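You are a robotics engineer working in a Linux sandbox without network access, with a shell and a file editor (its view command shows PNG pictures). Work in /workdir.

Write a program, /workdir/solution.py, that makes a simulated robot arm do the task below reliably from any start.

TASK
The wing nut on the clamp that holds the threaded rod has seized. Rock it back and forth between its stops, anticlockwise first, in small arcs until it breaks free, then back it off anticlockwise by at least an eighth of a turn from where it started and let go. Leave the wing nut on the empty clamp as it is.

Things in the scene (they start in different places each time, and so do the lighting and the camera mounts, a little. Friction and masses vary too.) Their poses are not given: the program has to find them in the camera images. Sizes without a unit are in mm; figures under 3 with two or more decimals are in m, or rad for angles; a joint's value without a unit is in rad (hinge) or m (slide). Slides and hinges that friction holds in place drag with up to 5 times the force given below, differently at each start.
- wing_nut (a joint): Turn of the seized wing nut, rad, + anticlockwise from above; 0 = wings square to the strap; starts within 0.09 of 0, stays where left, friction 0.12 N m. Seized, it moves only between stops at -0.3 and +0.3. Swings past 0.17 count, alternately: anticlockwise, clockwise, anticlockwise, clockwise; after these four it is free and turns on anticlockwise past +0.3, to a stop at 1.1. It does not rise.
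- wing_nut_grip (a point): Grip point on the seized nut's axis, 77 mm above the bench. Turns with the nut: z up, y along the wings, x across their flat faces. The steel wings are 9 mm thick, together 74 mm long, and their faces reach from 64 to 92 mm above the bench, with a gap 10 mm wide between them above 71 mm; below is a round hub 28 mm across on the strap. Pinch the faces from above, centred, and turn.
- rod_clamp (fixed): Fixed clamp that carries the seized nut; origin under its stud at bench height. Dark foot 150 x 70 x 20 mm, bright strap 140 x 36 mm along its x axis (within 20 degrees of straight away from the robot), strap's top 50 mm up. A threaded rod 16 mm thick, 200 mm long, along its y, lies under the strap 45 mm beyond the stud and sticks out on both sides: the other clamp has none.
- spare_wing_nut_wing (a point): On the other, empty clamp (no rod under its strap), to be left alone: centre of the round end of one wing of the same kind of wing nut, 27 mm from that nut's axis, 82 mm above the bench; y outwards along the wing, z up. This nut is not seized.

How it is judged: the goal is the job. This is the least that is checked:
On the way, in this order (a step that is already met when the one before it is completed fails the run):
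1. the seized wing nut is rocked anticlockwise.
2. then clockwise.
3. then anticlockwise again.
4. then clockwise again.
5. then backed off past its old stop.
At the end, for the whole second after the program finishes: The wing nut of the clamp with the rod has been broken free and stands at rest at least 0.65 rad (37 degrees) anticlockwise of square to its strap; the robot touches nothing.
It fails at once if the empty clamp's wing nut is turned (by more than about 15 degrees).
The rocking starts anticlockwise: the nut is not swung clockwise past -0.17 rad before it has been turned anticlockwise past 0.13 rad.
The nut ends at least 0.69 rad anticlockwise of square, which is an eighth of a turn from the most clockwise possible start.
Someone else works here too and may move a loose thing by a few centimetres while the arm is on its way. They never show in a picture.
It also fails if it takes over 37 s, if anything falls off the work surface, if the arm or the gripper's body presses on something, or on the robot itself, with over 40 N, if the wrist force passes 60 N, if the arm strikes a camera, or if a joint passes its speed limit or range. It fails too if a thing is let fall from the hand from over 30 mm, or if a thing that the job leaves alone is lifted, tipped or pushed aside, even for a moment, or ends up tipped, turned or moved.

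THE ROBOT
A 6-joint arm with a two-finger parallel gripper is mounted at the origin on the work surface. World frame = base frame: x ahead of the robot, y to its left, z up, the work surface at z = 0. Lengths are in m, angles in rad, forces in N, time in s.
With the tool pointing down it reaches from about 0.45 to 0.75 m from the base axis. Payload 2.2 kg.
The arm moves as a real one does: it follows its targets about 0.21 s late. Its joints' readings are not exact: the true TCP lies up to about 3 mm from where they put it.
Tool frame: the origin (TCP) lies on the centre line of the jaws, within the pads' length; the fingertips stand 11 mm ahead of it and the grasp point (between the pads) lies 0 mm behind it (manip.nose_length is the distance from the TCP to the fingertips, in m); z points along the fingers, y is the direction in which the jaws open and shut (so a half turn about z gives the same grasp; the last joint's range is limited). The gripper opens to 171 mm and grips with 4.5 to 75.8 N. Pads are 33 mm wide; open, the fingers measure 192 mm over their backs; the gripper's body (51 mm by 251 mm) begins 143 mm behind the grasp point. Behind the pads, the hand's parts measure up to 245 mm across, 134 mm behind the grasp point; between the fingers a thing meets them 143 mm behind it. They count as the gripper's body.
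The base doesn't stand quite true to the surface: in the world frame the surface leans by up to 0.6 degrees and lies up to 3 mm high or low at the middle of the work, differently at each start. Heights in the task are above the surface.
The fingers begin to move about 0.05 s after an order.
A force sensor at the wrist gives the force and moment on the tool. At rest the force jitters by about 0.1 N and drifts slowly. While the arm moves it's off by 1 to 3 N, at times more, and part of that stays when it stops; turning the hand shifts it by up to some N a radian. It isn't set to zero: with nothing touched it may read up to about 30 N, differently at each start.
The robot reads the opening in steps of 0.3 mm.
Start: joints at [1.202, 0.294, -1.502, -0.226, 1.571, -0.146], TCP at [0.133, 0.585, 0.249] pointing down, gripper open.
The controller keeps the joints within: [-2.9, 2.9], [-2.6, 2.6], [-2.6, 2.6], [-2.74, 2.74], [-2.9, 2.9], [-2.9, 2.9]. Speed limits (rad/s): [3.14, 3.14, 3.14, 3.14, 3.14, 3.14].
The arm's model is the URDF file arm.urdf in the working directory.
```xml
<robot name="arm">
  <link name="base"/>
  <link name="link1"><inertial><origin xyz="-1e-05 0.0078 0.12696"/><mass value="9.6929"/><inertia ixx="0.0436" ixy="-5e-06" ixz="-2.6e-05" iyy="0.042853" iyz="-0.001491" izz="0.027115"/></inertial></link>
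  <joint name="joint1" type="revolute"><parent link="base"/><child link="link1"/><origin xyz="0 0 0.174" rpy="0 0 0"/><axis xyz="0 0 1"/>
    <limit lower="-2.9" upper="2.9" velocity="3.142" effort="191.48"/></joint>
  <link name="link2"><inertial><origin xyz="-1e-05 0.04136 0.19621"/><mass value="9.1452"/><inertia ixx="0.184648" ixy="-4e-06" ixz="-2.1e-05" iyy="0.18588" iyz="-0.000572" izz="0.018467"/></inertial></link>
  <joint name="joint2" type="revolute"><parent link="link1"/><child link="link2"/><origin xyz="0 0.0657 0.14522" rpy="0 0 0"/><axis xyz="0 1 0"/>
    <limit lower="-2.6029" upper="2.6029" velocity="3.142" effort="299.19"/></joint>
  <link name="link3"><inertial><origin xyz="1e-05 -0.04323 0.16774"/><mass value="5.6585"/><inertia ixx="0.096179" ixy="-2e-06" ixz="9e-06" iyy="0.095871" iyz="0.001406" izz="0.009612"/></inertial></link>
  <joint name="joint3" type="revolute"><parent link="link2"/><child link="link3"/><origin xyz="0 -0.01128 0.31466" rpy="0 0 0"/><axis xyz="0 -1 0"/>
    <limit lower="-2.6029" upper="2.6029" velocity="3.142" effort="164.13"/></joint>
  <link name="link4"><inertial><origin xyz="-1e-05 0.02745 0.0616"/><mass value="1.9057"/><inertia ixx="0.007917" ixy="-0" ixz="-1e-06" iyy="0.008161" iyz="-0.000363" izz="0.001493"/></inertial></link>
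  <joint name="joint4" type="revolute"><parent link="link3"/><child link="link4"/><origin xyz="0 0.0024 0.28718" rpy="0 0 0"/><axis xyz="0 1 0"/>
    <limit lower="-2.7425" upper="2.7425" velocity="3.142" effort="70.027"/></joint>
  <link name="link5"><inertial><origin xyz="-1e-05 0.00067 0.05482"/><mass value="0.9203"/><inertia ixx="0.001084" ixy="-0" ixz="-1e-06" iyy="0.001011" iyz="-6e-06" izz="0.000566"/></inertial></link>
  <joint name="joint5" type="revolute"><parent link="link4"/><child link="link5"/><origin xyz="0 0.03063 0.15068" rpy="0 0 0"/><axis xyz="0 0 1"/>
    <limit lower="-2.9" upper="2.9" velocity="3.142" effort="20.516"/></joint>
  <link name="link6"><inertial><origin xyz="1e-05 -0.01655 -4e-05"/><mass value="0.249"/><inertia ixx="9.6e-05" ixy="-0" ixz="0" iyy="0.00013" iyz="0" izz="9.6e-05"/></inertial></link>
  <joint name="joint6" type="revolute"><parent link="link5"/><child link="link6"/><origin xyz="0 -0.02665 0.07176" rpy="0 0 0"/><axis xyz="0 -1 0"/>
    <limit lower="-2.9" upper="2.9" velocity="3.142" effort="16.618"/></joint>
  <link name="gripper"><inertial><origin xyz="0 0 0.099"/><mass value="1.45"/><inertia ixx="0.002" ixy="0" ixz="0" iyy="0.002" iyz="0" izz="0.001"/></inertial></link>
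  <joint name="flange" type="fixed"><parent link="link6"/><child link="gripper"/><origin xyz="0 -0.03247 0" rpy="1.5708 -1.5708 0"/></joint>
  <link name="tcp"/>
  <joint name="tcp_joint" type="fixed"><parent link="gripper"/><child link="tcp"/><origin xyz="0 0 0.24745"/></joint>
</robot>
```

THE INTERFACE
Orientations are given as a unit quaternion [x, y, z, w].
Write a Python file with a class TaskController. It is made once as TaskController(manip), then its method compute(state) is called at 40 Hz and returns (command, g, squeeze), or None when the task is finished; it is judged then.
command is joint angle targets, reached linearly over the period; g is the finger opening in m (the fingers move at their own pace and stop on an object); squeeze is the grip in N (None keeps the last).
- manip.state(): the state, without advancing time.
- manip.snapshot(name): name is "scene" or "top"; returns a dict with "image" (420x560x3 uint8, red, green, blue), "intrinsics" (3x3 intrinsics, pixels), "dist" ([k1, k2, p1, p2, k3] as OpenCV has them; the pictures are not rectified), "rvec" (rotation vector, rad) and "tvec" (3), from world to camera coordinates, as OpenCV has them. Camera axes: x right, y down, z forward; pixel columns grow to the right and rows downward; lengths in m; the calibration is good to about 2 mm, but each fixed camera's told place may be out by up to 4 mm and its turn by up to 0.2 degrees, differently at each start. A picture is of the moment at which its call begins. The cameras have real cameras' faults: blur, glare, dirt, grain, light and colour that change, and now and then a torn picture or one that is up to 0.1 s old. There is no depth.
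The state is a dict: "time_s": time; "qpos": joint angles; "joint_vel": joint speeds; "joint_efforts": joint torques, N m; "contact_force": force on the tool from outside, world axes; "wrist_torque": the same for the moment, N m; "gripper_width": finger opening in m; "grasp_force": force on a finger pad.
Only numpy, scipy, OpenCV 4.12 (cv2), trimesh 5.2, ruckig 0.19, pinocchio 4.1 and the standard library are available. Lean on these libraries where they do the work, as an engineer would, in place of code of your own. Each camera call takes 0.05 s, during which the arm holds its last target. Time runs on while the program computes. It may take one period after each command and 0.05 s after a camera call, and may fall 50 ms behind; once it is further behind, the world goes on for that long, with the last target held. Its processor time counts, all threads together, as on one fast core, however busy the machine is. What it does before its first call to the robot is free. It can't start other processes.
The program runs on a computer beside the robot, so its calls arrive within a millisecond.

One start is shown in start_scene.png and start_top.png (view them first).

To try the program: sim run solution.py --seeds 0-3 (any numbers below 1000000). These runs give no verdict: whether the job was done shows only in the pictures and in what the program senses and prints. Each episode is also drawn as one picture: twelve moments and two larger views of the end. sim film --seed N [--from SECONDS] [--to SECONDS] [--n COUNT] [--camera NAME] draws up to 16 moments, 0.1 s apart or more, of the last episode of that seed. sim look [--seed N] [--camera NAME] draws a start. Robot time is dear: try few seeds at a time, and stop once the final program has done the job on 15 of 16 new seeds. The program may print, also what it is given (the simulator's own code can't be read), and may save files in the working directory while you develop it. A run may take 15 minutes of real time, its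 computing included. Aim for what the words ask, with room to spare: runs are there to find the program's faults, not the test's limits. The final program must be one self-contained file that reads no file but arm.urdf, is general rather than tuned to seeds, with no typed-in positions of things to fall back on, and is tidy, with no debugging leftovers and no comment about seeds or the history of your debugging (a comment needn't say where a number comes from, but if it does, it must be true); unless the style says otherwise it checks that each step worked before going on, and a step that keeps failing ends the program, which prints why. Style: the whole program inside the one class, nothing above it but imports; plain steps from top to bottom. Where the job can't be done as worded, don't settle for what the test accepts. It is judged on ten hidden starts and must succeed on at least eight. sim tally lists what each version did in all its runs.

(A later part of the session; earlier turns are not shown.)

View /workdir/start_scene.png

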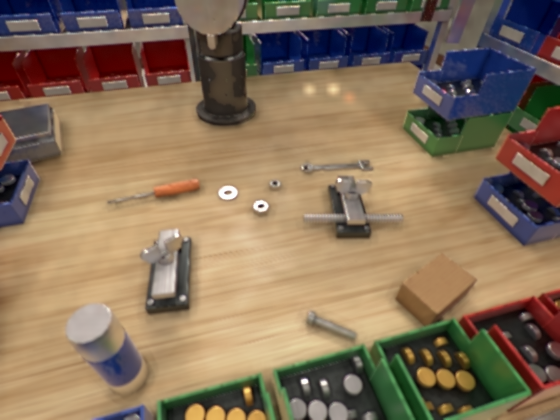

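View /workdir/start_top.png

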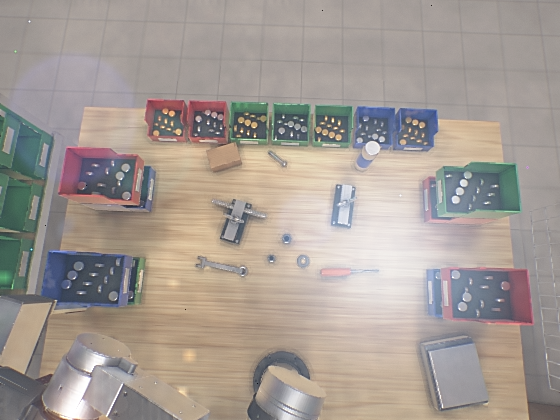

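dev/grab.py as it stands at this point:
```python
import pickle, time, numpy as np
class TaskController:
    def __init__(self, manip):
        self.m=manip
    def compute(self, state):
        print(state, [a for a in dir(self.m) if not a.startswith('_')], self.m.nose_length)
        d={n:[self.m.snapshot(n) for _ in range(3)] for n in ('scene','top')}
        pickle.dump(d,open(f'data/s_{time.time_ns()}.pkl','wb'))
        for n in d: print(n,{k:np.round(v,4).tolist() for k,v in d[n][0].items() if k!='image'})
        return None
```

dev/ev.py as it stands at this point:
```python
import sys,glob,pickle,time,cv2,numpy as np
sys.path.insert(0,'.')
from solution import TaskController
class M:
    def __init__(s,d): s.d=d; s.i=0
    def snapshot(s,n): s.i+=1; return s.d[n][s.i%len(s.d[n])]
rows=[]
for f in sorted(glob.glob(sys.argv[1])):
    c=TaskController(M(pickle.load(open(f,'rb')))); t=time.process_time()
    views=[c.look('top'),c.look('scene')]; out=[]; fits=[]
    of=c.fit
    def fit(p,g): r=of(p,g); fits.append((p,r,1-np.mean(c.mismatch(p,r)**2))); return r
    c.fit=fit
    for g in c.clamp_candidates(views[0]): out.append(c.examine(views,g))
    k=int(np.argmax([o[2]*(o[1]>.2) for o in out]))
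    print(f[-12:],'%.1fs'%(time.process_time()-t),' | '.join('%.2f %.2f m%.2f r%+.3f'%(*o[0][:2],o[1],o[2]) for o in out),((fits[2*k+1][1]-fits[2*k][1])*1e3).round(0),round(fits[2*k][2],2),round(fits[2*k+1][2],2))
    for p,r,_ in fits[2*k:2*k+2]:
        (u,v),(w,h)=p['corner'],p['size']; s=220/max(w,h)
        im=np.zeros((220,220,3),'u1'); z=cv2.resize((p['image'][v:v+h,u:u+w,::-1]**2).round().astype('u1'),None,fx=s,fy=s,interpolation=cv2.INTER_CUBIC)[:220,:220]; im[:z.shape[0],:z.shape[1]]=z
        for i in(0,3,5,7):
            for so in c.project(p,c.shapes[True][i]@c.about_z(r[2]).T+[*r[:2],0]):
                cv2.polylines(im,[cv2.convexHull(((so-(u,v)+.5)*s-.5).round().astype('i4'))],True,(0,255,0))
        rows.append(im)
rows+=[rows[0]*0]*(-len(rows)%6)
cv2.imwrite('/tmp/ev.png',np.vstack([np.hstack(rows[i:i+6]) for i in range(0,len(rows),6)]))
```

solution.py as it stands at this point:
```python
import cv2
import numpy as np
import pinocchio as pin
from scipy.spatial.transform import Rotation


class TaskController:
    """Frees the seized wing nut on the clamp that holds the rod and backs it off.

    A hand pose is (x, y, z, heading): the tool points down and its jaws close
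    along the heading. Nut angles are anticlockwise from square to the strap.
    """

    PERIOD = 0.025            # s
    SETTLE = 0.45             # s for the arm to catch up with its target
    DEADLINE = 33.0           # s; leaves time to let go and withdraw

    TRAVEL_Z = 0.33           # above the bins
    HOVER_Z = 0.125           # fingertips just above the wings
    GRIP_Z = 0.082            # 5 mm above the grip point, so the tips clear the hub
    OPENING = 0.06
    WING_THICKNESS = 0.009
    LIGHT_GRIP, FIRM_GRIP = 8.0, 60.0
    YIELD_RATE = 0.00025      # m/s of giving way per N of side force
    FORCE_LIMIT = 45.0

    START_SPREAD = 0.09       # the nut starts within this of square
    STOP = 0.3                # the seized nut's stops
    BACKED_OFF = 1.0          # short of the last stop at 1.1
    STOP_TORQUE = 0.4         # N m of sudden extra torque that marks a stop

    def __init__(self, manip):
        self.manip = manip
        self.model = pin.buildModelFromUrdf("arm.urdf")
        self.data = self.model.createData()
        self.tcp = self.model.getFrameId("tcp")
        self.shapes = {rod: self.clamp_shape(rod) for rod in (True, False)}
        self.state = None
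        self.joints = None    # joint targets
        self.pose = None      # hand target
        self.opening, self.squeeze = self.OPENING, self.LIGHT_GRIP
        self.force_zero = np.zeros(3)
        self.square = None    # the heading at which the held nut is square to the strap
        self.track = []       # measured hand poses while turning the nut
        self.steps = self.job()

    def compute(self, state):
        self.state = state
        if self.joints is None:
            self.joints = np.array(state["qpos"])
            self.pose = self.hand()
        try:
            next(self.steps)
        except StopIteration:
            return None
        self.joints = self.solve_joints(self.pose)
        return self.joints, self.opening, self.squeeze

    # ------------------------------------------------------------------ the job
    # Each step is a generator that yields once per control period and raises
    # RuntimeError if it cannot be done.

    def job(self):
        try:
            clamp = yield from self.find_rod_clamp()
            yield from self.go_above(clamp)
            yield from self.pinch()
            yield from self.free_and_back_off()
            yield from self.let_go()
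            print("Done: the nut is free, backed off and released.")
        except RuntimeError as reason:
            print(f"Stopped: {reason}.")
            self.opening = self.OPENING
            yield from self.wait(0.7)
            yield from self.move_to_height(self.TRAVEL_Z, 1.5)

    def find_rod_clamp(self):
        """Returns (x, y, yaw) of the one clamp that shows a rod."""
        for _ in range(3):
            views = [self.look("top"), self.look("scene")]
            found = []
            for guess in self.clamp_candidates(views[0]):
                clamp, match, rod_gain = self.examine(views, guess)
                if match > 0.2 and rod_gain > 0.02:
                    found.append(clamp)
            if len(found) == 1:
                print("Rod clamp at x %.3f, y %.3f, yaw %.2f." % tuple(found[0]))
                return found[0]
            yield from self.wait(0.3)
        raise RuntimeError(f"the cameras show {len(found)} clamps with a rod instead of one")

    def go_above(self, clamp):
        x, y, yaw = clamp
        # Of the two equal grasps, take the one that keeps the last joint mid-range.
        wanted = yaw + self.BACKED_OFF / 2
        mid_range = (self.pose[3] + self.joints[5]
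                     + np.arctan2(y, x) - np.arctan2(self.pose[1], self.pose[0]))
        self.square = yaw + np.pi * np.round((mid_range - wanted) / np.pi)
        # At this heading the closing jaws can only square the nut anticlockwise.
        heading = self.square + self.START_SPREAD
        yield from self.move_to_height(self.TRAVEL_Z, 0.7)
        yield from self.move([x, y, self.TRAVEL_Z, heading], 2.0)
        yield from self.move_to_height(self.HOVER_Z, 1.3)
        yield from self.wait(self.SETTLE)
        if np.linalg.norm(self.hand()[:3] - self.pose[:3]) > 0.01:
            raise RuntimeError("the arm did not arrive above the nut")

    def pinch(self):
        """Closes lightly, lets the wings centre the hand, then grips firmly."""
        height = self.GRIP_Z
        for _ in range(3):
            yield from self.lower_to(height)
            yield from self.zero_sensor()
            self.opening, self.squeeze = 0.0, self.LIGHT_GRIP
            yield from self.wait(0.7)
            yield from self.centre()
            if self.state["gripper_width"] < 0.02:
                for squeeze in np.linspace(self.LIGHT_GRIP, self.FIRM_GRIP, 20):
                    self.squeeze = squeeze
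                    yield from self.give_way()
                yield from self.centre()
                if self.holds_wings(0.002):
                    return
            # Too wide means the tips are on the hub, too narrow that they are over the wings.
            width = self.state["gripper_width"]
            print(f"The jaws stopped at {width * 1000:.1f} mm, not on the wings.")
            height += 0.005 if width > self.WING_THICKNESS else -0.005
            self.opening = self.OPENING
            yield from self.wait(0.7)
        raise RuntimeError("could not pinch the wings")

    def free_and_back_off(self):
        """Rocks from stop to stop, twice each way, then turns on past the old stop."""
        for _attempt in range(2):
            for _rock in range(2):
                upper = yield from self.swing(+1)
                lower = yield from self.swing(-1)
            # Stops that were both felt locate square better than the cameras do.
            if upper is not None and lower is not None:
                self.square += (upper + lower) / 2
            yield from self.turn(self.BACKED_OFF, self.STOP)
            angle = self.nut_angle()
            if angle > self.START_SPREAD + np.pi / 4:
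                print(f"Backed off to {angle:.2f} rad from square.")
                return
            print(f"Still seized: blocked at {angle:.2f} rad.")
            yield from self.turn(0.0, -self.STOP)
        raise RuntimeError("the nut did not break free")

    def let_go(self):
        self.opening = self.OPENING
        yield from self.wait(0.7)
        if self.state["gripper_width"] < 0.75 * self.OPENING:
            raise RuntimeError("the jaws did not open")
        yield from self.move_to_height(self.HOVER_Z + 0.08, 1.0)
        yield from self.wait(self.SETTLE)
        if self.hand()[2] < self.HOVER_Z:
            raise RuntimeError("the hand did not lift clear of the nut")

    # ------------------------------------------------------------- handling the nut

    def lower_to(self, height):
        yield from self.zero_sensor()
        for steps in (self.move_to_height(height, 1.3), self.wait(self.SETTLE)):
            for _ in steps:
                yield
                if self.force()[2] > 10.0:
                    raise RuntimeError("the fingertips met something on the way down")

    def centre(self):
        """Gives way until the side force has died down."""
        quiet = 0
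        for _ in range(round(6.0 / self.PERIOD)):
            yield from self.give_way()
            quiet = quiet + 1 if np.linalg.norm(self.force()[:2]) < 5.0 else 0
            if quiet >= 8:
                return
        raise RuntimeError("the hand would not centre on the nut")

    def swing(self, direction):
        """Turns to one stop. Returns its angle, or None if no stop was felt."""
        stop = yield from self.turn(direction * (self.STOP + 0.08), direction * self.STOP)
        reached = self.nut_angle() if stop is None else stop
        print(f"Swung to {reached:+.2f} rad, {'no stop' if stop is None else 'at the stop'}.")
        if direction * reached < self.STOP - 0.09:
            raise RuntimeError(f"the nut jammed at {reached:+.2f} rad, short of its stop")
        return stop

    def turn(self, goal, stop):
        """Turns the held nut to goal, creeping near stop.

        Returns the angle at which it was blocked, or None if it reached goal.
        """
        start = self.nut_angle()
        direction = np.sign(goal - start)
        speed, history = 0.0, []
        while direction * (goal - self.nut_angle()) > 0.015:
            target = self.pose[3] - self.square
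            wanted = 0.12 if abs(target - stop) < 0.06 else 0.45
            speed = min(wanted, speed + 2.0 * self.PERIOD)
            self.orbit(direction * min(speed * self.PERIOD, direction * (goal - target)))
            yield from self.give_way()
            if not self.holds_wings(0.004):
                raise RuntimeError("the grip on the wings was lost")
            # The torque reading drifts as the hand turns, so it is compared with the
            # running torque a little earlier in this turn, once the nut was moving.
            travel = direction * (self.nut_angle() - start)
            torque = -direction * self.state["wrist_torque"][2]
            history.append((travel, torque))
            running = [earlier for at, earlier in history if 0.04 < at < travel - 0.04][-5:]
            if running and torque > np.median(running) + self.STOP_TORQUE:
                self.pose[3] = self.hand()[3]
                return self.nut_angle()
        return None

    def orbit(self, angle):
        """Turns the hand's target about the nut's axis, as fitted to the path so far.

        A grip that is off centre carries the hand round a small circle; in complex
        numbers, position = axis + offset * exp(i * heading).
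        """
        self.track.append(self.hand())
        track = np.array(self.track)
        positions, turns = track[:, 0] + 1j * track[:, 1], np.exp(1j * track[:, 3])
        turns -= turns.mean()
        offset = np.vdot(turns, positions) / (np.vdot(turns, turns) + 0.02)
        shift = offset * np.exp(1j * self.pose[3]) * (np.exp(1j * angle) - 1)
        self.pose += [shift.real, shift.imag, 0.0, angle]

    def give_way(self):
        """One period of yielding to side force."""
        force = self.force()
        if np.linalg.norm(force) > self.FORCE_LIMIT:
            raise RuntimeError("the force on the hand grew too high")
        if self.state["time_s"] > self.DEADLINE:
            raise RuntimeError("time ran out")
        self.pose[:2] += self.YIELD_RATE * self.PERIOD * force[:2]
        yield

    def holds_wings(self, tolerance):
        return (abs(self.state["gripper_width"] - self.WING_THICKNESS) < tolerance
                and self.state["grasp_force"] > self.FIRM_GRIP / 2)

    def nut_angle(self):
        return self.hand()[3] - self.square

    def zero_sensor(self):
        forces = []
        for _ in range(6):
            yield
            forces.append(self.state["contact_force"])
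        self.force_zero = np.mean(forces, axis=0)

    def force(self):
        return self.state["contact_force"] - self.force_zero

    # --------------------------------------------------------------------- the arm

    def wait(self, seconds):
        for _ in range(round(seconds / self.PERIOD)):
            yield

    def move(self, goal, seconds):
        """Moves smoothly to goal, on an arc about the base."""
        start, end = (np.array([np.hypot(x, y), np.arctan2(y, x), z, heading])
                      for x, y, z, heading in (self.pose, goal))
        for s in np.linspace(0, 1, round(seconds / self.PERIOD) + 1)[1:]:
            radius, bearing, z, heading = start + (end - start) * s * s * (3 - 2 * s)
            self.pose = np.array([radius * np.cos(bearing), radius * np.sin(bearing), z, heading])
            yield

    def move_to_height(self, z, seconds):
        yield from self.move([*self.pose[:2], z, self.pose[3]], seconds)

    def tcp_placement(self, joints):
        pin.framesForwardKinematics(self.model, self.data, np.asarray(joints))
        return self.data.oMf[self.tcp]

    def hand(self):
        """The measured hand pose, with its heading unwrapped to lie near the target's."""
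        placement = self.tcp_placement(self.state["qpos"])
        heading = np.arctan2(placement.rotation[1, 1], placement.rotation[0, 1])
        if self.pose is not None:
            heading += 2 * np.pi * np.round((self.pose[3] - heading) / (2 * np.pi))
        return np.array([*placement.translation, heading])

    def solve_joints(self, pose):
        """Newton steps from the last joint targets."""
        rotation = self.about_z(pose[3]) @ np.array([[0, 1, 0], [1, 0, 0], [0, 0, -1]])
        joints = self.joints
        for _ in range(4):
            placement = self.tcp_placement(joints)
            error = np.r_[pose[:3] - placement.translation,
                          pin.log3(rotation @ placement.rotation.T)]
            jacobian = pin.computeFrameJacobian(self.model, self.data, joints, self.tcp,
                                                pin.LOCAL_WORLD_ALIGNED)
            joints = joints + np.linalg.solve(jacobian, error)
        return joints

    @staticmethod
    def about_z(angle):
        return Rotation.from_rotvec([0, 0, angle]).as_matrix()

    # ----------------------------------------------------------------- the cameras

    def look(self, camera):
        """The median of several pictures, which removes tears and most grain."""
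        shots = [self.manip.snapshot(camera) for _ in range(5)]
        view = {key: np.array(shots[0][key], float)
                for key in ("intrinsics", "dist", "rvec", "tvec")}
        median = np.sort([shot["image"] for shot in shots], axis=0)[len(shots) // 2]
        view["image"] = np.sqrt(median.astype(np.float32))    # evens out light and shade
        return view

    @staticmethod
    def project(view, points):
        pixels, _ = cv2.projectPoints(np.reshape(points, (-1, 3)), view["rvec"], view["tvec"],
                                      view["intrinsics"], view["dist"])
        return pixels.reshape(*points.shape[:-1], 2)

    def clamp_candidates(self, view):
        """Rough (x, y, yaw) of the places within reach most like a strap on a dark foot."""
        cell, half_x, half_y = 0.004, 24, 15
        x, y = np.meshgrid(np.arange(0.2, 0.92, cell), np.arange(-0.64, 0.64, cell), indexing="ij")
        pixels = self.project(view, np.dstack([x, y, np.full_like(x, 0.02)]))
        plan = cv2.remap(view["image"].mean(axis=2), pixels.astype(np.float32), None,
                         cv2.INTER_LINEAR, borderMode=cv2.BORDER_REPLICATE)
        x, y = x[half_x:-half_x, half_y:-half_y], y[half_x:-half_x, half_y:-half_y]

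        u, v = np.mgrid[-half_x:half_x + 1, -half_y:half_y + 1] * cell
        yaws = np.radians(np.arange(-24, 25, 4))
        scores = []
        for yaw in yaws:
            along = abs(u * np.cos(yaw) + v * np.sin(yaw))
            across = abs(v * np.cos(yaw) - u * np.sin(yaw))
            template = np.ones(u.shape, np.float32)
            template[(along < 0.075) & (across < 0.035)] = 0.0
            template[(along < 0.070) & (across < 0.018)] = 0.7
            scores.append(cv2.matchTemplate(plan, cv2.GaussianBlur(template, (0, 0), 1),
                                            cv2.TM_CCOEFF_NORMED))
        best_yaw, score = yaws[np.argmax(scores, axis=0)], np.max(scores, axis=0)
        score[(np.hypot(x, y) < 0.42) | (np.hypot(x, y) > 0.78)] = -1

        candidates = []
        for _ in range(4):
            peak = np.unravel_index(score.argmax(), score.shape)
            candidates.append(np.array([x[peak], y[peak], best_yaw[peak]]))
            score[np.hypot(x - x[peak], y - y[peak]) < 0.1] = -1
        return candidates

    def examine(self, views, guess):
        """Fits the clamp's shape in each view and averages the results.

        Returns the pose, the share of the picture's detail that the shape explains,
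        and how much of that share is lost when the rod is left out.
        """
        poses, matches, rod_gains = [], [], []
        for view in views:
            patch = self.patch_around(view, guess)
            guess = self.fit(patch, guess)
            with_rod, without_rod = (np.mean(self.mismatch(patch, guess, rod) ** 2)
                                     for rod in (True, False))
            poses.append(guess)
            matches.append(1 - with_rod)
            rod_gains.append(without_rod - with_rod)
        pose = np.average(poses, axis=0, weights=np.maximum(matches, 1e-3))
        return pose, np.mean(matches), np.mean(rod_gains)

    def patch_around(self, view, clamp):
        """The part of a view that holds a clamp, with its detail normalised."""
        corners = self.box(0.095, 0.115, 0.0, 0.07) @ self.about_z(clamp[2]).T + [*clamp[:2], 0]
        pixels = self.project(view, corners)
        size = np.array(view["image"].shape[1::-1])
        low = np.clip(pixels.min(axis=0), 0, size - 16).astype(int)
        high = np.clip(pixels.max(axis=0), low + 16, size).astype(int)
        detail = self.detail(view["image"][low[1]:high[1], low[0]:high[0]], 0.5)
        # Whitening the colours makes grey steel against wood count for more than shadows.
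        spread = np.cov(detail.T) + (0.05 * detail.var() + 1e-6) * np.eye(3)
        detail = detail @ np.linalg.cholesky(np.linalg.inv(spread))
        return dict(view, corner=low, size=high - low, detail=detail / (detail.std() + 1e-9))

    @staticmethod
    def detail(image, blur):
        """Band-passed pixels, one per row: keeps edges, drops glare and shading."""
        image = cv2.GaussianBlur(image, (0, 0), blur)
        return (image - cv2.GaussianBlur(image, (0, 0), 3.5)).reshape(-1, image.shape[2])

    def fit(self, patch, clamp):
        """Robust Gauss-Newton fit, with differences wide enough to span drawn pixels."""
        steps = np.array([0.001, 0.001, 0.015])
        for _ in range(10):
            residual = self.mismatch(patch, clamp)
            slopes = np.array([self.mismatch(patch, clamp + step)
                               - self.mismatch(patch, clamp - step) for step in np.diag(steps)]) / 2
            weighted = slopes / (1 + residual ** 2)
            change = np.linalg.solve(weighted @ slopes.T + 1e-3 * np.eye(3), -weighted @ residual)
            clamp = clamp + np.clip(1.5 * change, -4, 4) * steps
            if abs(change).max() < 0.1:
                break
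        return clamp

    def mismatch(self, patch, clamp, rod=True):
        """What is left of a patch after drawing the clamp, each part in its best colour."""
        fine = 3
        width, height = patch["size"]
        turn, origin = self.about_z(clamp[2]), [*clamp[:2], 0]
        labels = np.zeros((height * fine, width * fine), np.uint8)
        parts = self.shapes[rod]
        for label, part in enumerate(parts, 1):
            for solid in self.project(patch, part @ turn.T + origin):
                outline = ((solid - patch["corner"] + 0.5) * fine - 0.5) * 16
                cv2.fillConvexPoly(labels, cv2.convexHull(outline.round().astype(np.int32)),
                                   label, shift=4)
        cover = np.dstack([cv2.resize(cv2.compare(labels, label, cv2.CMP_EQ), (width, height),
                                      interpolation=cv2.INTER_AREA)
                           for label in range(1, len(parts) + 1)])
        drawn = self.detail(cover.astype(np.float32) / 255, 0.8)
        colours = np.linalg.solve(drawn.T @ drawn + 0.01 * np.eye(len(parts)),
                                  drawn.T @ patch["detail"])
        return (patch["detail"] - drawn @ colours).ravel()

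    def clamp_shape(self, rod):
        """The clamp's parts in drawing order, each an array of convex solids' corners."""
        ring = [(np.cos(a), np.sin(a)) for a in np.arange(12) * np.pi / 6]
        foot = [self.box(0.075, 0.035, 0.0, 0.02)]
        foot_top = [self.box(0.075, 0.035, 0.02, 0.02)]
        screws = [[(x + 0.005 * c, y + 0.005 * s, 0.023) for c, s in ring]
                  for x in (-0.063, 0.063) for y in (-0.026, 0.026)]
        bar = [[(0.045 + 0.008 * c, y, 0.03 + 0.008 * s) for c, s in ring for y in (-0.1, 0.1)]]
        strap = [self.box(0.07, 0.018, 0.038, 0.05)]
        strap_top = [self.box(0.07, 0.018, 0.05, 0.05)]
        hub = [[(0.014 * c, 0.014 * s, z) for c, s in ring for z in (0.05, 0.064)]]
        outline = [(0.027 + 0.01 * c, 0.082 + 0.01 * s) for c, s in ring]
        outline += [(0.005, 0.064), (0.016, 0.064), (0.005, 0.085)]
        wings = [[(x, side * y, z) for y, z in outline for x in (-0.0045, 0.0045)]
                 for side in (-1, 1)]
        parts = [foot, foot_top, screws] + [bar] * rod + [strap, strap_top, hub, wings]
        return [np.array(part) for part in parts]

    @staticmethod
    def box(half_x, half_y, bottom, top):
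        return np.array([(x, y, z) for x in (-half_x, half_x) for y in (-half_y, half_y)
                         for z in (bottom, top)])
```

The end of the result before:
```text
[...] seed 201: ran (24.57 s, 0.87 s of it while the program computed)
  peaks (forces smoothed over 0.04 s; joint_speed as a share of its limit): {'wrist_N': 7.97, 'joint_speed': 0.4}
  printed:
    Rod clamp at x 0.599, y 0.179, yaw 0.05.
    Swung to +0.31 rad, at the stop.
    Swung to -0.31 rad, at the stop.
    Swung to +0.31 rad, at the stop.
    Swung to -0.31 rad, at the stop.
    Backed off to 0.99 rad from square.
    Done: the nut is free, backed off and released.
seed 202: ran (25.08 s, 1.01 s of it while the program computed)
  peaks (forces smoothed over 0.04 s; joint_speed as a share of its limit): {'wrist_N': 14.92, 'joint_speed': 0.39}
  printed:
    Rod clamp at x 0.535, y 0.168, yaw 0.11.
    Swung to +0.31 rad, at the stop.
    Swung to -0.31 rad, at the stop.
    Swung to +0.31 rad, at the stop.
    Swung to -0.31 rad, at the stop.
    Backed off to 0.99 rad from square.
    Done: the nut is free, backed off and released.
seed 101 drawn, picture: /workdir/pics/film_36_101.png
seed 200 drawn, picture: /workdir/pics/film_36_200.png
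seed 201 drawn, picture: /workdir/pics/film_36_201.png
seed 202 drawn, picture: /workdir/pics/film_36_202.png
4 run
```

```bash
cd /workdir; sim run solution.py --seeds 203-215 > /tmp/out.txt; grep -v drawn /tmp/out.txt | tr -d '\n' | sed 's/seed /\nseed /g; s/peaks ([^)]*)//g; s/Swung to//g; s/ rad, at the stop\././g; s/  */ /g; s/ of it while the program computed//g'; echo; sim tally
python3 - <<'E'
import cv2,glob,numpy as np
ims=[]
for s in range(200,216):
    im=cv2.imread(sorted(glob.glob(f'pics/film_*_{s}.png'))[-1])[675:,600:][150:360,90:490]
    cv2.putText(im,str(s),(5,20),0,.6,(0,255,255),2); ims.append(im)
cv2.imwrite('/tmp/end.png',np.vstack([np.hstack(ims[i:i+4]) for i in range(0,16,4)]))
E
```

View /tmp/end.png

```text

seed 203: ran (24.84 s, 0.97 s) : {'wrist_N': 12.52, 'joint_speed': 0.45} printed: Rod clamp at x 0.577, y 0.165, yaw -0.16. +0.30. -0.31. +0.30. -0.31. Backed off to 0.99 rad from square. Done: the nut is free, backed off and released.
seed 204: ran (8.75 s, 2.85 s) : {'wrist_N': 0.48, 'joint_speed': 0.09} printed: Stopped: the cameras show 0 clamps with a rod instead of one.
seed 205: ran (8.95 s, 3.05 s) : {'wrist_N': 0.52, 'joint_speed': 0.09} printed: Stopped: the cameras show 0 clamps with a rod instead of one.
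seed 206: ran (25.02 s, 1.02 s) : {'wrist_N': 15.49, 'joint_speed': 0.44} printed: Rod clamp at x 0.585, y 0.165, yaw -0.10. +0.30. -0.31. +0.31. -0.31. Backed off to 0.99 rad from square. Done: the nut is free, backed off and released.
seed 207: ran (25.94 s, 0.82 s) : {'wrist_N': 20.6, 'joint_speed': 0.41} printed: Rod clamp at x 0.523, y 0.176, yaw 0.04. +0.31. -0.31. +0.31. -0.31. Backed off to 0.99 rad from square. Done: the nut is free, backed off and released.
seed 208: ran (25.12 s, 1.18 s) : {'wrist_N': 15.65, 'joint_speed': 0.41} printed: Rod clamp at x 0.595, y 0.191, yaw 0.03. +0.30. -0.31. +0.31. -0.31. Backed off to 0.99 rad from square. Done: the nut is free, backed off and released.
seed 209: ran (25.49 s, 1.12 s) : {'wrist_N': 20.68, 'joint_speed': 0.39} printed: Rod clamp at x 0.512, y -0.157, yaw -0.29. +0.31. -0.31. +0.32. -0.31. Backed off to 0.99 rad from square. Done: the nut is free, backed off and released.
seed 210: ran (26.06 s, 1.03 s) : {'wrist_N': 20.58, 'joint_speed': 0.4} printed: Rod clamp at x 0.498, y -0.173, yaw 0.07. +0.31. -0.31. +0.32. -0.31. Backed off to 0.99 rad from square. Done: the nut is free, backed off and released.
seed 211: ran (25.97 s, 0.82 s) : {'wrist_N': 20.87, 'joint_speed': 0.39} printed: Rod clamp at x 0.540, y 0.161, yaw 0.08. +0.31. -0.31. +0.31. -0.31. Backed off to 0.99 rad from square. Done: the nut is free, backed off and released.
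seed 212: ran (25.24 s, 0.99 s) : {'wrist_N': 16.86, 'joint_speed': 0.41} printed: Rod clamp at x 0.516, y -0.208, yaw 0.17. +0.31. -0.30. +0.32. -0.30. Backed off to 0.99 rad from square. Done: the nut is free, backed off and released.
seed 213: ran (30.09 s, 3.62 s) : {'wrist_N': 21.37, 'joint_speed': 0.38} printed: Rod clamp at x 0.538, y -0.143, yaw -0.06. +0.31. -0.31. +0.31. -0.31. Backed off to 0.99 rad from square. Done: the nut is free, backed off and released.
seed 214: ran (25.34 s, 0.82 s) : {'wrist_N': 20.73, 'joint_speed': 0.36} printed: Rod clamp at x 0.507, y 0.167, yaw 0.24. +0.31. -0.31. +0.31. -0.31. Backed off to 0.99 rad from square. Done: the nut is free, backed off and released.
seed 215: ran (25.6 s, 1.18 s) : {'wrist_N': 20.39, 'joint_speed': 0.35} printed: Rod clamp at x 0.589, y 0.135, yaw 0.21. +0.31. -0.31. +0.32. -0.31. Backed off to 0.99 rad from square. Done: the nut is free, backed off and released.13 run
version 1, dev/grab.py: 12 runs, on seeds 0-11; peak wrist force 0 N, highest fall 0 mm, largest shift of a thing to be left alone 0 mm
version 2, dev/exp.py: 1 runs, on seeds 0; peak wrist force 15 N, highest fall 0 mm, largest shift of a thing to be left alone 0 mm
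version 3, dev/logged.py: 4 runs, on seeds 1-4; peak wrist force 31 N, highest fall 0 mm, largest shift of a thing to be left alone 0 mm
version 4, dev/logged.py: 4 runs, on seeds 1,4-6; peak wrist force 21 N, highest fall 0 mm, largest shift of a thing to be left alone 0 mm
version 5, dev/f1.py: 1 runs, on seeds 7; peak wrist force 26 N, highest fall 0 mm, largest shift of a thing to be left alone 0 mm
version 6, dev/f2.py: 1 runs, on seeds 8; peak wrist force 12 N, highest fall 0 mm, largest shift of a thing to be left alone 0 mm
version 7, solution.py: 8 runs, on seeds 100-107; peak wrist force 23 N, highest fall 0 mm, largest shift of a thing to be left alone 0 mm
version 8, dev/logged.py: 1 runs, on seeds 101; peak wrist force 9 N, highest fall 0 mm, largest shift of a thing to be left alone 0 mm
version 9, solution.py as it stands: 17 runs, on seeds 101,200-215; peak wrist force 21 N, highest fall 0 mm, largest shift of a thing to be left alone 0 mm
```

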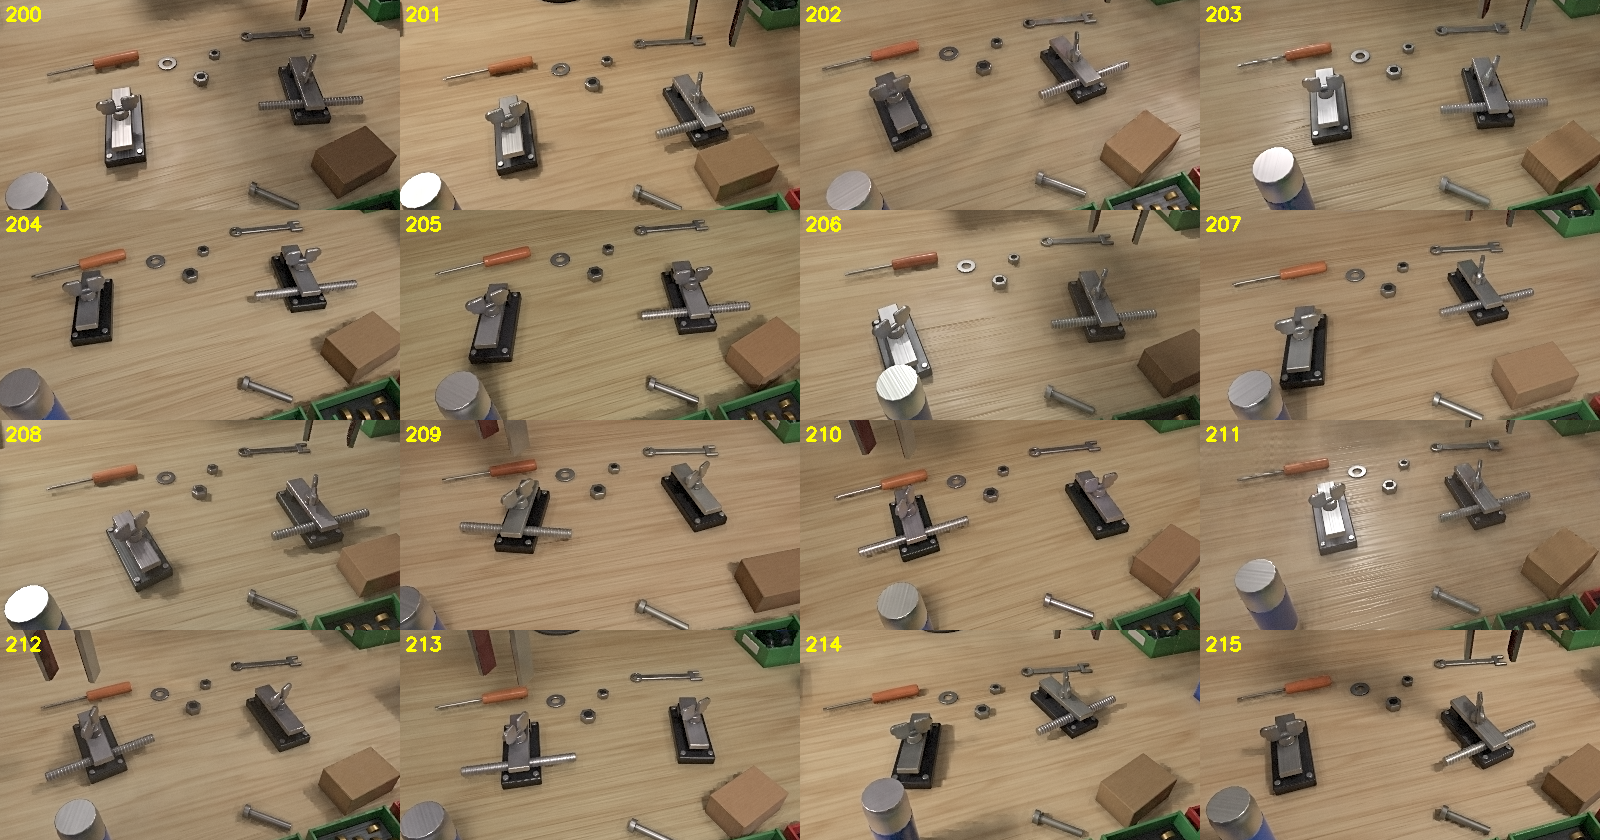

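```bash
cd /workdir; sed -i "s/range(3)/range(5)/; s#data/s_#data/t_#; /print/d" dev/grab.py; sim run dev/grab.py --seeds 204,205,213 | tail -1;  OMP_NUM_THREADS=1 python3 dev/ev.py 'data/t_*.pkl'; python3 - <<'E'
import pickle,glob,cv2,numpy as np
cv2.imwrite('/tmp/p.png',np.vstack([np.hstack([pickle.load(open(f,'rb'))[n][0]['image'][...,::-1] for n in('scene','top')]) for f in sorted(glob.glob('data/t_*'))]))
E
```

View /tmp/p.png

```text
3 run
94351387.pkl 2.4s 0.54 -0.21 m0.34 r-0.072 | 0.56 0.16 m0.13 r+0.022 | 0.31 -0.54 m0.09 r-0.005 | 0.30 0.54 m0.07 r-0.008 [  6.  -0. -41.] 0.18 0.07
63550245.pkl 1.9s 0.50 -0.20 m0.41 r-0.072 | 0.53 0.21 m0.10 r+0.016 | 0.31 -0.54 m0.07 r+0.002 | 0.31 0.54 m0.07 r-0.007 [  2.   3. -53.] 0.15 0.06
82197237.pkl 2.0s 0.51 -0.14 m0.11 r+0.012 | 0.55 0.20 m0.18 r-0.027 | 0.30 0.55 m0.08 r-0.001 | 0.30 -0.54 m0.08 r+0.007 [-1. -3. 23.] 0.19 0.04
```

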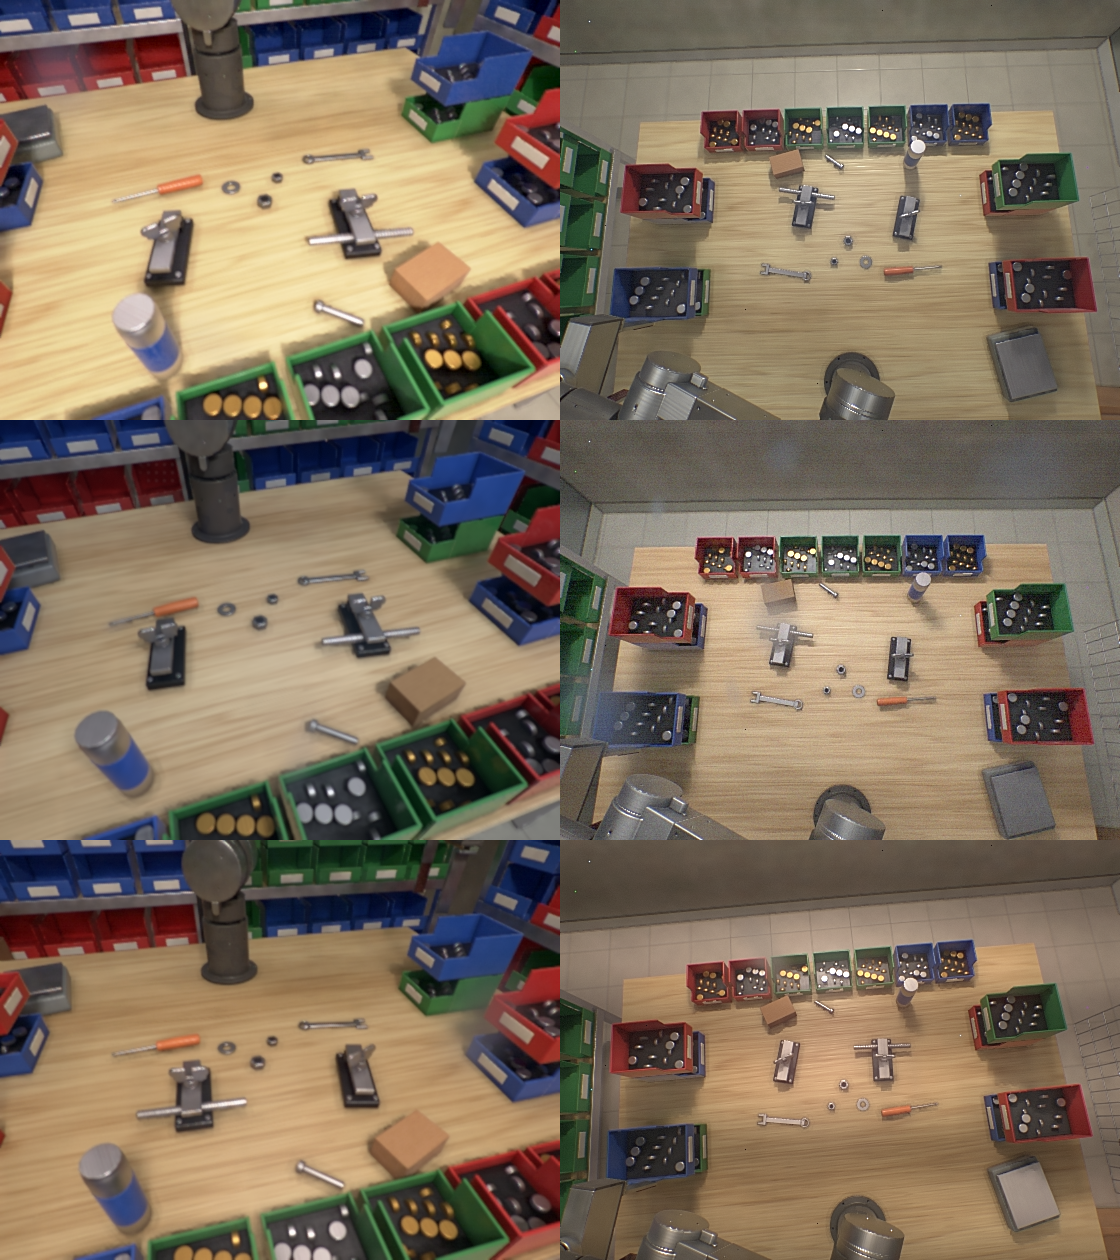

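```bash
cd /workdir; sim run dev/grab.py --seeds 300-319 | tail -1
python3 - <<'E'
s=open('solution.py').read()
def rep(a,b):
    global s
    assert s.count(a)==1,a
    s=s.replace(a,b)
rep("""        poses, matches, rod_gains = [], [], []
        for view in views:
""","""        poses, matches, rod_gains = [], [], []
        guess = self.scan(self.patch_around(views[0], guess, margin=0.05), guess)
        for view in views:
""")
rep("patch = self.patch_around(view, guess)","patch = self.patch_around(view, guess, margin=0.02)")
rep("def patch_around(self, view, clamp):","def patch_around(self, view, clamp, margin):")
rep("""        corners = self.box(0.095, 0.115, 0.0, 0.07) @ self.about_z(clamp[2]).T + [*clamp[:2], 0]
        pixels = self.project(view, corners)
""","""        corners = self.box(0.075 + margin, 0.115, 0.0, 0.07)
        pixels = self.project(view, corners @ self.about_z(clamp[2]).T + [*clamp[:2], 0])
""")
rep("""    def fit(self, patch, clamp):
""",'''    def scan(self, patch, clamp):
        """Brings a rough guess, often well off along the strap, near enough to fit."""
        along = np.outer(np.arange(-10, 11) * 0.005, [np.cos(clamp[2]), np.sin(clamp[2]), 0])
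        across = np.outer(np.arange(-3, 4) * 0.004, [-np.sin(clamp[2]), np.cos(clamp[2]), 0])
        around = np.outer(np.arange(-4, 5) * 0.04, [0, 0, 1])
        for offsets in (along, around, across) * 2:
            clamp = min(clamp + offsets, key=lambda pose: np.mean(self.mismatch(patch, pose) ** 2))
        return clamp

    def fit(self, patch, clamp):
''')
open('solution.py','w').write(s)
E
sed -i "s/    k=int(np.argmax(\[o\[2\]\*(o\[1\]>.2) for o in out\]))/    k=int(np.argmax([o[2]*(o[1]>.2) for o in out])); print(k,((c.clamp_candidates(views[0])[k]-fits[2*k][1])*1e3).round(0),end=' ')/; s/f\[-12:\],//" dev/ev.py
OMP_NUM_THREADS=1 python3 dev/ev.py 'data/s_1*.pkl';OMP_NUM_THREADS=1 python3 dev/ev.py 'data/t_*.pkl'
```

```text
20 run
1 [-0. -2. 11.] 3.4s 0.55 0.22 m0.42 r-0.059 | 0.53 -0.18 m0.49 r+0.140 | 0.30 -0.49 m0.08 r-0.002 | 0.29 0.55 m0.06 r-0.008 [ 5. -7.  2.] 0.69 0.28
1 [-4.  3. 29.] 2.8s 0.56 -0.15 m0.39 r-0.071 | 0.53 0.16 m0.53 r+0.159 | 0.31 0.49 m0.04 r-0.001 | 0.30 -0.49 m0.05 r-0.001 [-7.  1. -5.] 0.61 0.46
0 [-6. -2. 23.] 3.2s 0.51 -0.18 m0.47 r+0.146 | 0.51 0.15 m0.38 r-0.037 | 0.32 0.52 m0.09 r+0.003 | 0.31 -0.53 m0.10 r+0.004 [2. 2. 5.] 0.61 0.33
1 [ -4.   1. -50.] 3.2s 0.58 -0.14 m0.35 r-0.056 | 0.57 0.16 m0.35 r+0.081 | 0.30 -0.49 m0.06 r-0.002 | 0.34 0.31 m0.05 r+0.039 [-5. -1. 17.] 0.5 0.2
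1 [ -0.   2. -25.] 3.0s 0.56 -0.19 m0.50 r-0.062 | 0.59 0.18 m0.60 r+0.166 | 0.29 -0.53 m0.17 r-0.014 | 0.34 0.51 m0.07 r+0.017 [-4.  4.  2.] 0.69 0.51
1 [ 1. -4. -8.] 3.1s 0.58 0.20 m0.42 r-0.065 | 0.50 -0.18 m0.48 r+0.153 | 0.34 0.51 m0.06 r+0.013 | 0.30 -0.53 m0.14 r-0.008 [ 4. -3. 13.] 0.72 0.24
0 [-5. -1. 24.] 3.3s 0.53 -0.14 m0.46 r+0.138 | 0.56 0.21 m0.39 r-0.065 | 0.30 -0.53 m0.08 r+0.002 | 0.30 0.54 m0.12 r-0.019 [-1.  2.  5.] 0.58 0.33
1 [-1. -0.  1.] 2.9s 0.60 -0.16 m0.48 r-0.057 | 0.55 0.16 m0.51 r+0.167 | 0.30 -0.54 m0.09 r-0.003 | 0.29 0.52 m0.10 r-0.007 [-1.  3. -3.] 0.63 0.4
0 [-2.  3. 42.] 3.3s 0.54 0.22 m0.51 r+0.161 | 0.59 -0.19 m0.44 r-0.036 | 0.29 -0.50 m0.05 r+0.001 | 0.30 0.54 m0.09 r-0.007 [ 4.  0. -3.] 0.71 0.31
1 [ -0.  -4. -23.] 4.0s 0.59 0.16 m0.39 r-0.060 | 0.57 -0.14 m0.47 r+0.125 | 0.31 -0.53 m0.10 r-0.001 | 0.34 0.51 m0.06 r+0.015 [-6. -0.  4.] 0.6 0.35
1 [-1.  1.  2.] 3.4s 0.55 -0.21 m0.39 r-0.060 | 0.60 0.15 m0.52 r+0.149 | 0.29 -0.49 m0.06 r+0.000 | 0.34 0.52 m0.09 r+0.022 [-1.  5.  0.] 0.62 0.42
1 [ 1.  2. -3.] 3.0s 0.51 -0.14 m0.43 r-0.037 | 0.51 0.17 m0.50 r+0.138 | 0.29 0.53 m0.08 r-0.006 | 0.30 -0.53 m0.12 r-0.004 [  5.  -2. -11.] 0.6 0.39
1 [-31.   7. -23.] 2.8s 0.54 -0.21 m0.34 r-0.072 | 0.59 0.15 m0.49 r+0.193 | 0.30 -0.53 m0.15 r-0.011 | 0.34 0.54 m0.11 r+0.030 [-5. -2.  1.] 0.49 0.49
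1 [-28.   4. -47.] 2.8s 0.50 -0.20 m0.41 r-0.073 | 0.55 0.20 m0.42 r+0.134 | 0.32 -0.53 m0.10 r+0.004 | 0.31 0.54 m0.07 r-0.007 [-4.  1. -1.] 0.46 0.37
0 [-32.   1. -10.] 3.0s 0.54 -0.14 m0.42 r+0.149 | 0.56 0.20 m0.40 r-0.052 | 0.30 0.55 m0.08 r-0.002 | 0.30 -0.53 m0.13 r-0.005 [ 4. -4.  1.] 0.54 0.31
1 [ -2.  -2. -35.] 3.0s 0.58 0.19 m0.39 r-0.056 | 0.52 -0.20 m0.42 r+0.139 | 0.34 0.51 m0.07 r+0.005 | 0.31 -0.53 m0.11 r+0.001 [-1.  3. -1.] 0.56 0.29
1 [ 1. 19. 24.] 3.6s 0.54 0.14 m0.40 r-0.067 | 0.57 -0.13 m0.07 r+0.010 | 0.30 0.53 m0.10 r-0.011 | 0.34 -0.51 m0.05 r+0.009 [3. 0. 4.] 0.12 0.02
1 [-2.  1.  5.] 2.8s 0.57 0.18 m0.50 r-0.062 | 0.58 -0.15 m0.47 r+0.139 | 0.30 -0.52 m0.15 r-0.016 | 0.30 0.54 m0.07 r-0.002 [ 4. -1. -3.] 0.65 0.3
0 [-6. -2.  1.] 2.4s 0.58 -0.21 m0.41 r+0.131 | 0.52 0.16 m0.39 r-0.062 | 0.30 -0.53 m0.13 r-0.006 | 0.34 0.52 m0.07 r+0.011 [-1. -2. -4.] 0.56 0.26
1 [-13.  -1.  -5.] 2.9s 0.52 -0.15 m0.39 r-0.057 | 0.56 0.21 m0.38 r+0.115 | 0.30 0.49 m0.05 r+0.008 | 0.31 -0.53 m0.16 r-0.013 [-2. -5.  2.] 0.54 0.23
1 [ 1. -0. 42.] 2.6s 0.57 0.19 m0.45 r-0.065 | 0.51 -0.16 m0.49 r+0.136 | 0.30 -0.44 m0.03 r-0.003 | 0.29 0.52 m0.11 r-0.010 [ 2. -3.  8.] 0.69 0.3
1 [-1. -3. -9.] 3.1s 0.51 0.16 m0.48 r-0.063 | 0.60 -0.14 m0.51 r+0.150 | 0.31 -0.49 m0.05 r-0.001 | 0.33 0.51 m0.06 r+0.012 [-0. -6. -1.] 0.62 0.41
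0 [ -4.   1. -33.] 3.7s 0.56 0.19 m0.50 r+0.127 | 0.51 -0.17 m0.11 r+0.001 | 0.31 0.55 m0.09 r-0.006 | 0.55 -0.51 m0.05 r+0.006 [-4. -3. -1.] 0.65 0.35
0 [-3. -4.  6.] 3.1s 0.52 -0.21 m0.45 r+0.130 | 0.57 0.18 m0.33 r-0.050 | 0.30 -0.54 m0.11 r-0.003 | 0.30 0.51 m0.08 r-0.005 [ 7. -2.  8.] 0.67 0.24
0 [-1.  0.  5.] 2.7s 0.53 0.13 m0.51 r+0.159 | 0.53 -0.16 m0.46 r-0.064 | 0.31 -0.49 m0.06 r+0.001 | 0.31 0.50 m0.05 r-0.003 [-3.  4.  5.] 0.66 0.35
1 [-4.  0. 31.] 3.3s 0.53 -0.20 m0.44 r-0.057 | 0.55 0.22 m0.51 r+0.150 | 0.30 -0.53 m0.11 r-0.004 | 0.31 0.54 m0.07 r-0.004 [-4. -2. -9.] 0.68 0.34
0 [-2.  2. 19.] 3.1s 0.52 0.18 m0.53 r+0.157 | 0.52 -0.15 m0.37 r-0.048 | 0.30 0.54 m0.09 r-0.012 | 0.35 -0.51 m0.06 r+0.013 [ -3.   0. -14.] 0.68 0.37
0 [ -1.   2. -16.] 3.3s 0.57 0.17 m0.54 r+0.177 | 0.56 -0.19 m0.39 r-0.044 | 0.31 -0.48 m0.06 r-0.001 | 0.33 0.55 m0.07 r+0.013 [  1.  -8. -14.] 0.71 0.37
1 [1. 1. 7.] 3.1s 0.55 -0.20 m0.53 r-0.056 | 0.55 0.16 m0.59 r+0.159 | 0.29 -0.53 m0.14 r-0.004 | 0.32 0.50 m0.09 r+0.009 [ 5.  5. -9.] 0.71 0.47
1 [-3. -1. 30.] 2.6s 0.59 0.19 m0.47 r-0.071 | 0.51 -0.20 m0.56 r+0.187 | 0.30 -0.54 m0.10 r-0.004 | 0.62 -0.51 m0.15 r-0.003 [ 4. -2. 10.] 0.72 0.4
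0 [-4.  1. -1.] 3.1s 0.58 0.21 m0.51 r+0.147 | 0.59 -0.16 m0.38 r-0.052 | 0.30 0.52 m0.15 r-0.013 | 0.61 -0.51 m0.09 r-0.004 [ 6.  3. -8.] 0.6 0.41
1 [-3. -3. 24.] 3.0s 0.59 0.15 m0.43 r-0.068 | 0.52 -0.19 m0.50 r+0.155 | 0.30 -0.50 m0.06 r-0.002 | 0.32 0.52 m0.06 r+0.015 [ 4. -1. -5.] 0.66 0.34
2 [-4.  2. 29.] 3.0s 0.54 -0.17 m0.42 r-0.064 | 0.33 0.51 m0.07 r+0.018 | 0.59 0.20 m0.51 r+0.172 | 0.29 -0.49 m0.06 r-0.001 [ 4.  0. -4.] 0.64 0.38
1 [-12.   2. -11.] 2.7s 0.51 -0.15 m0.29 r-0.057 | 0.60 0.13 m0.46 r+0.135 | 0.30 -0.54 m0.09 r+0.002 | 0.34 0.54 m0.10 r+0.026 [ 1. -2. -7.] 0.54 0.37
1 [-0. -1. -8.] 3.0s 0.52 0.21 m0.37 r-0.057 | 0.53 -0.18 m0.42 r+0.125 | 0.29 -0.53 m0.14 r-0.010 | 0.30 0.52 m0.11 r-0.009 [-2. -6. -1.] 0.64 0.21
```

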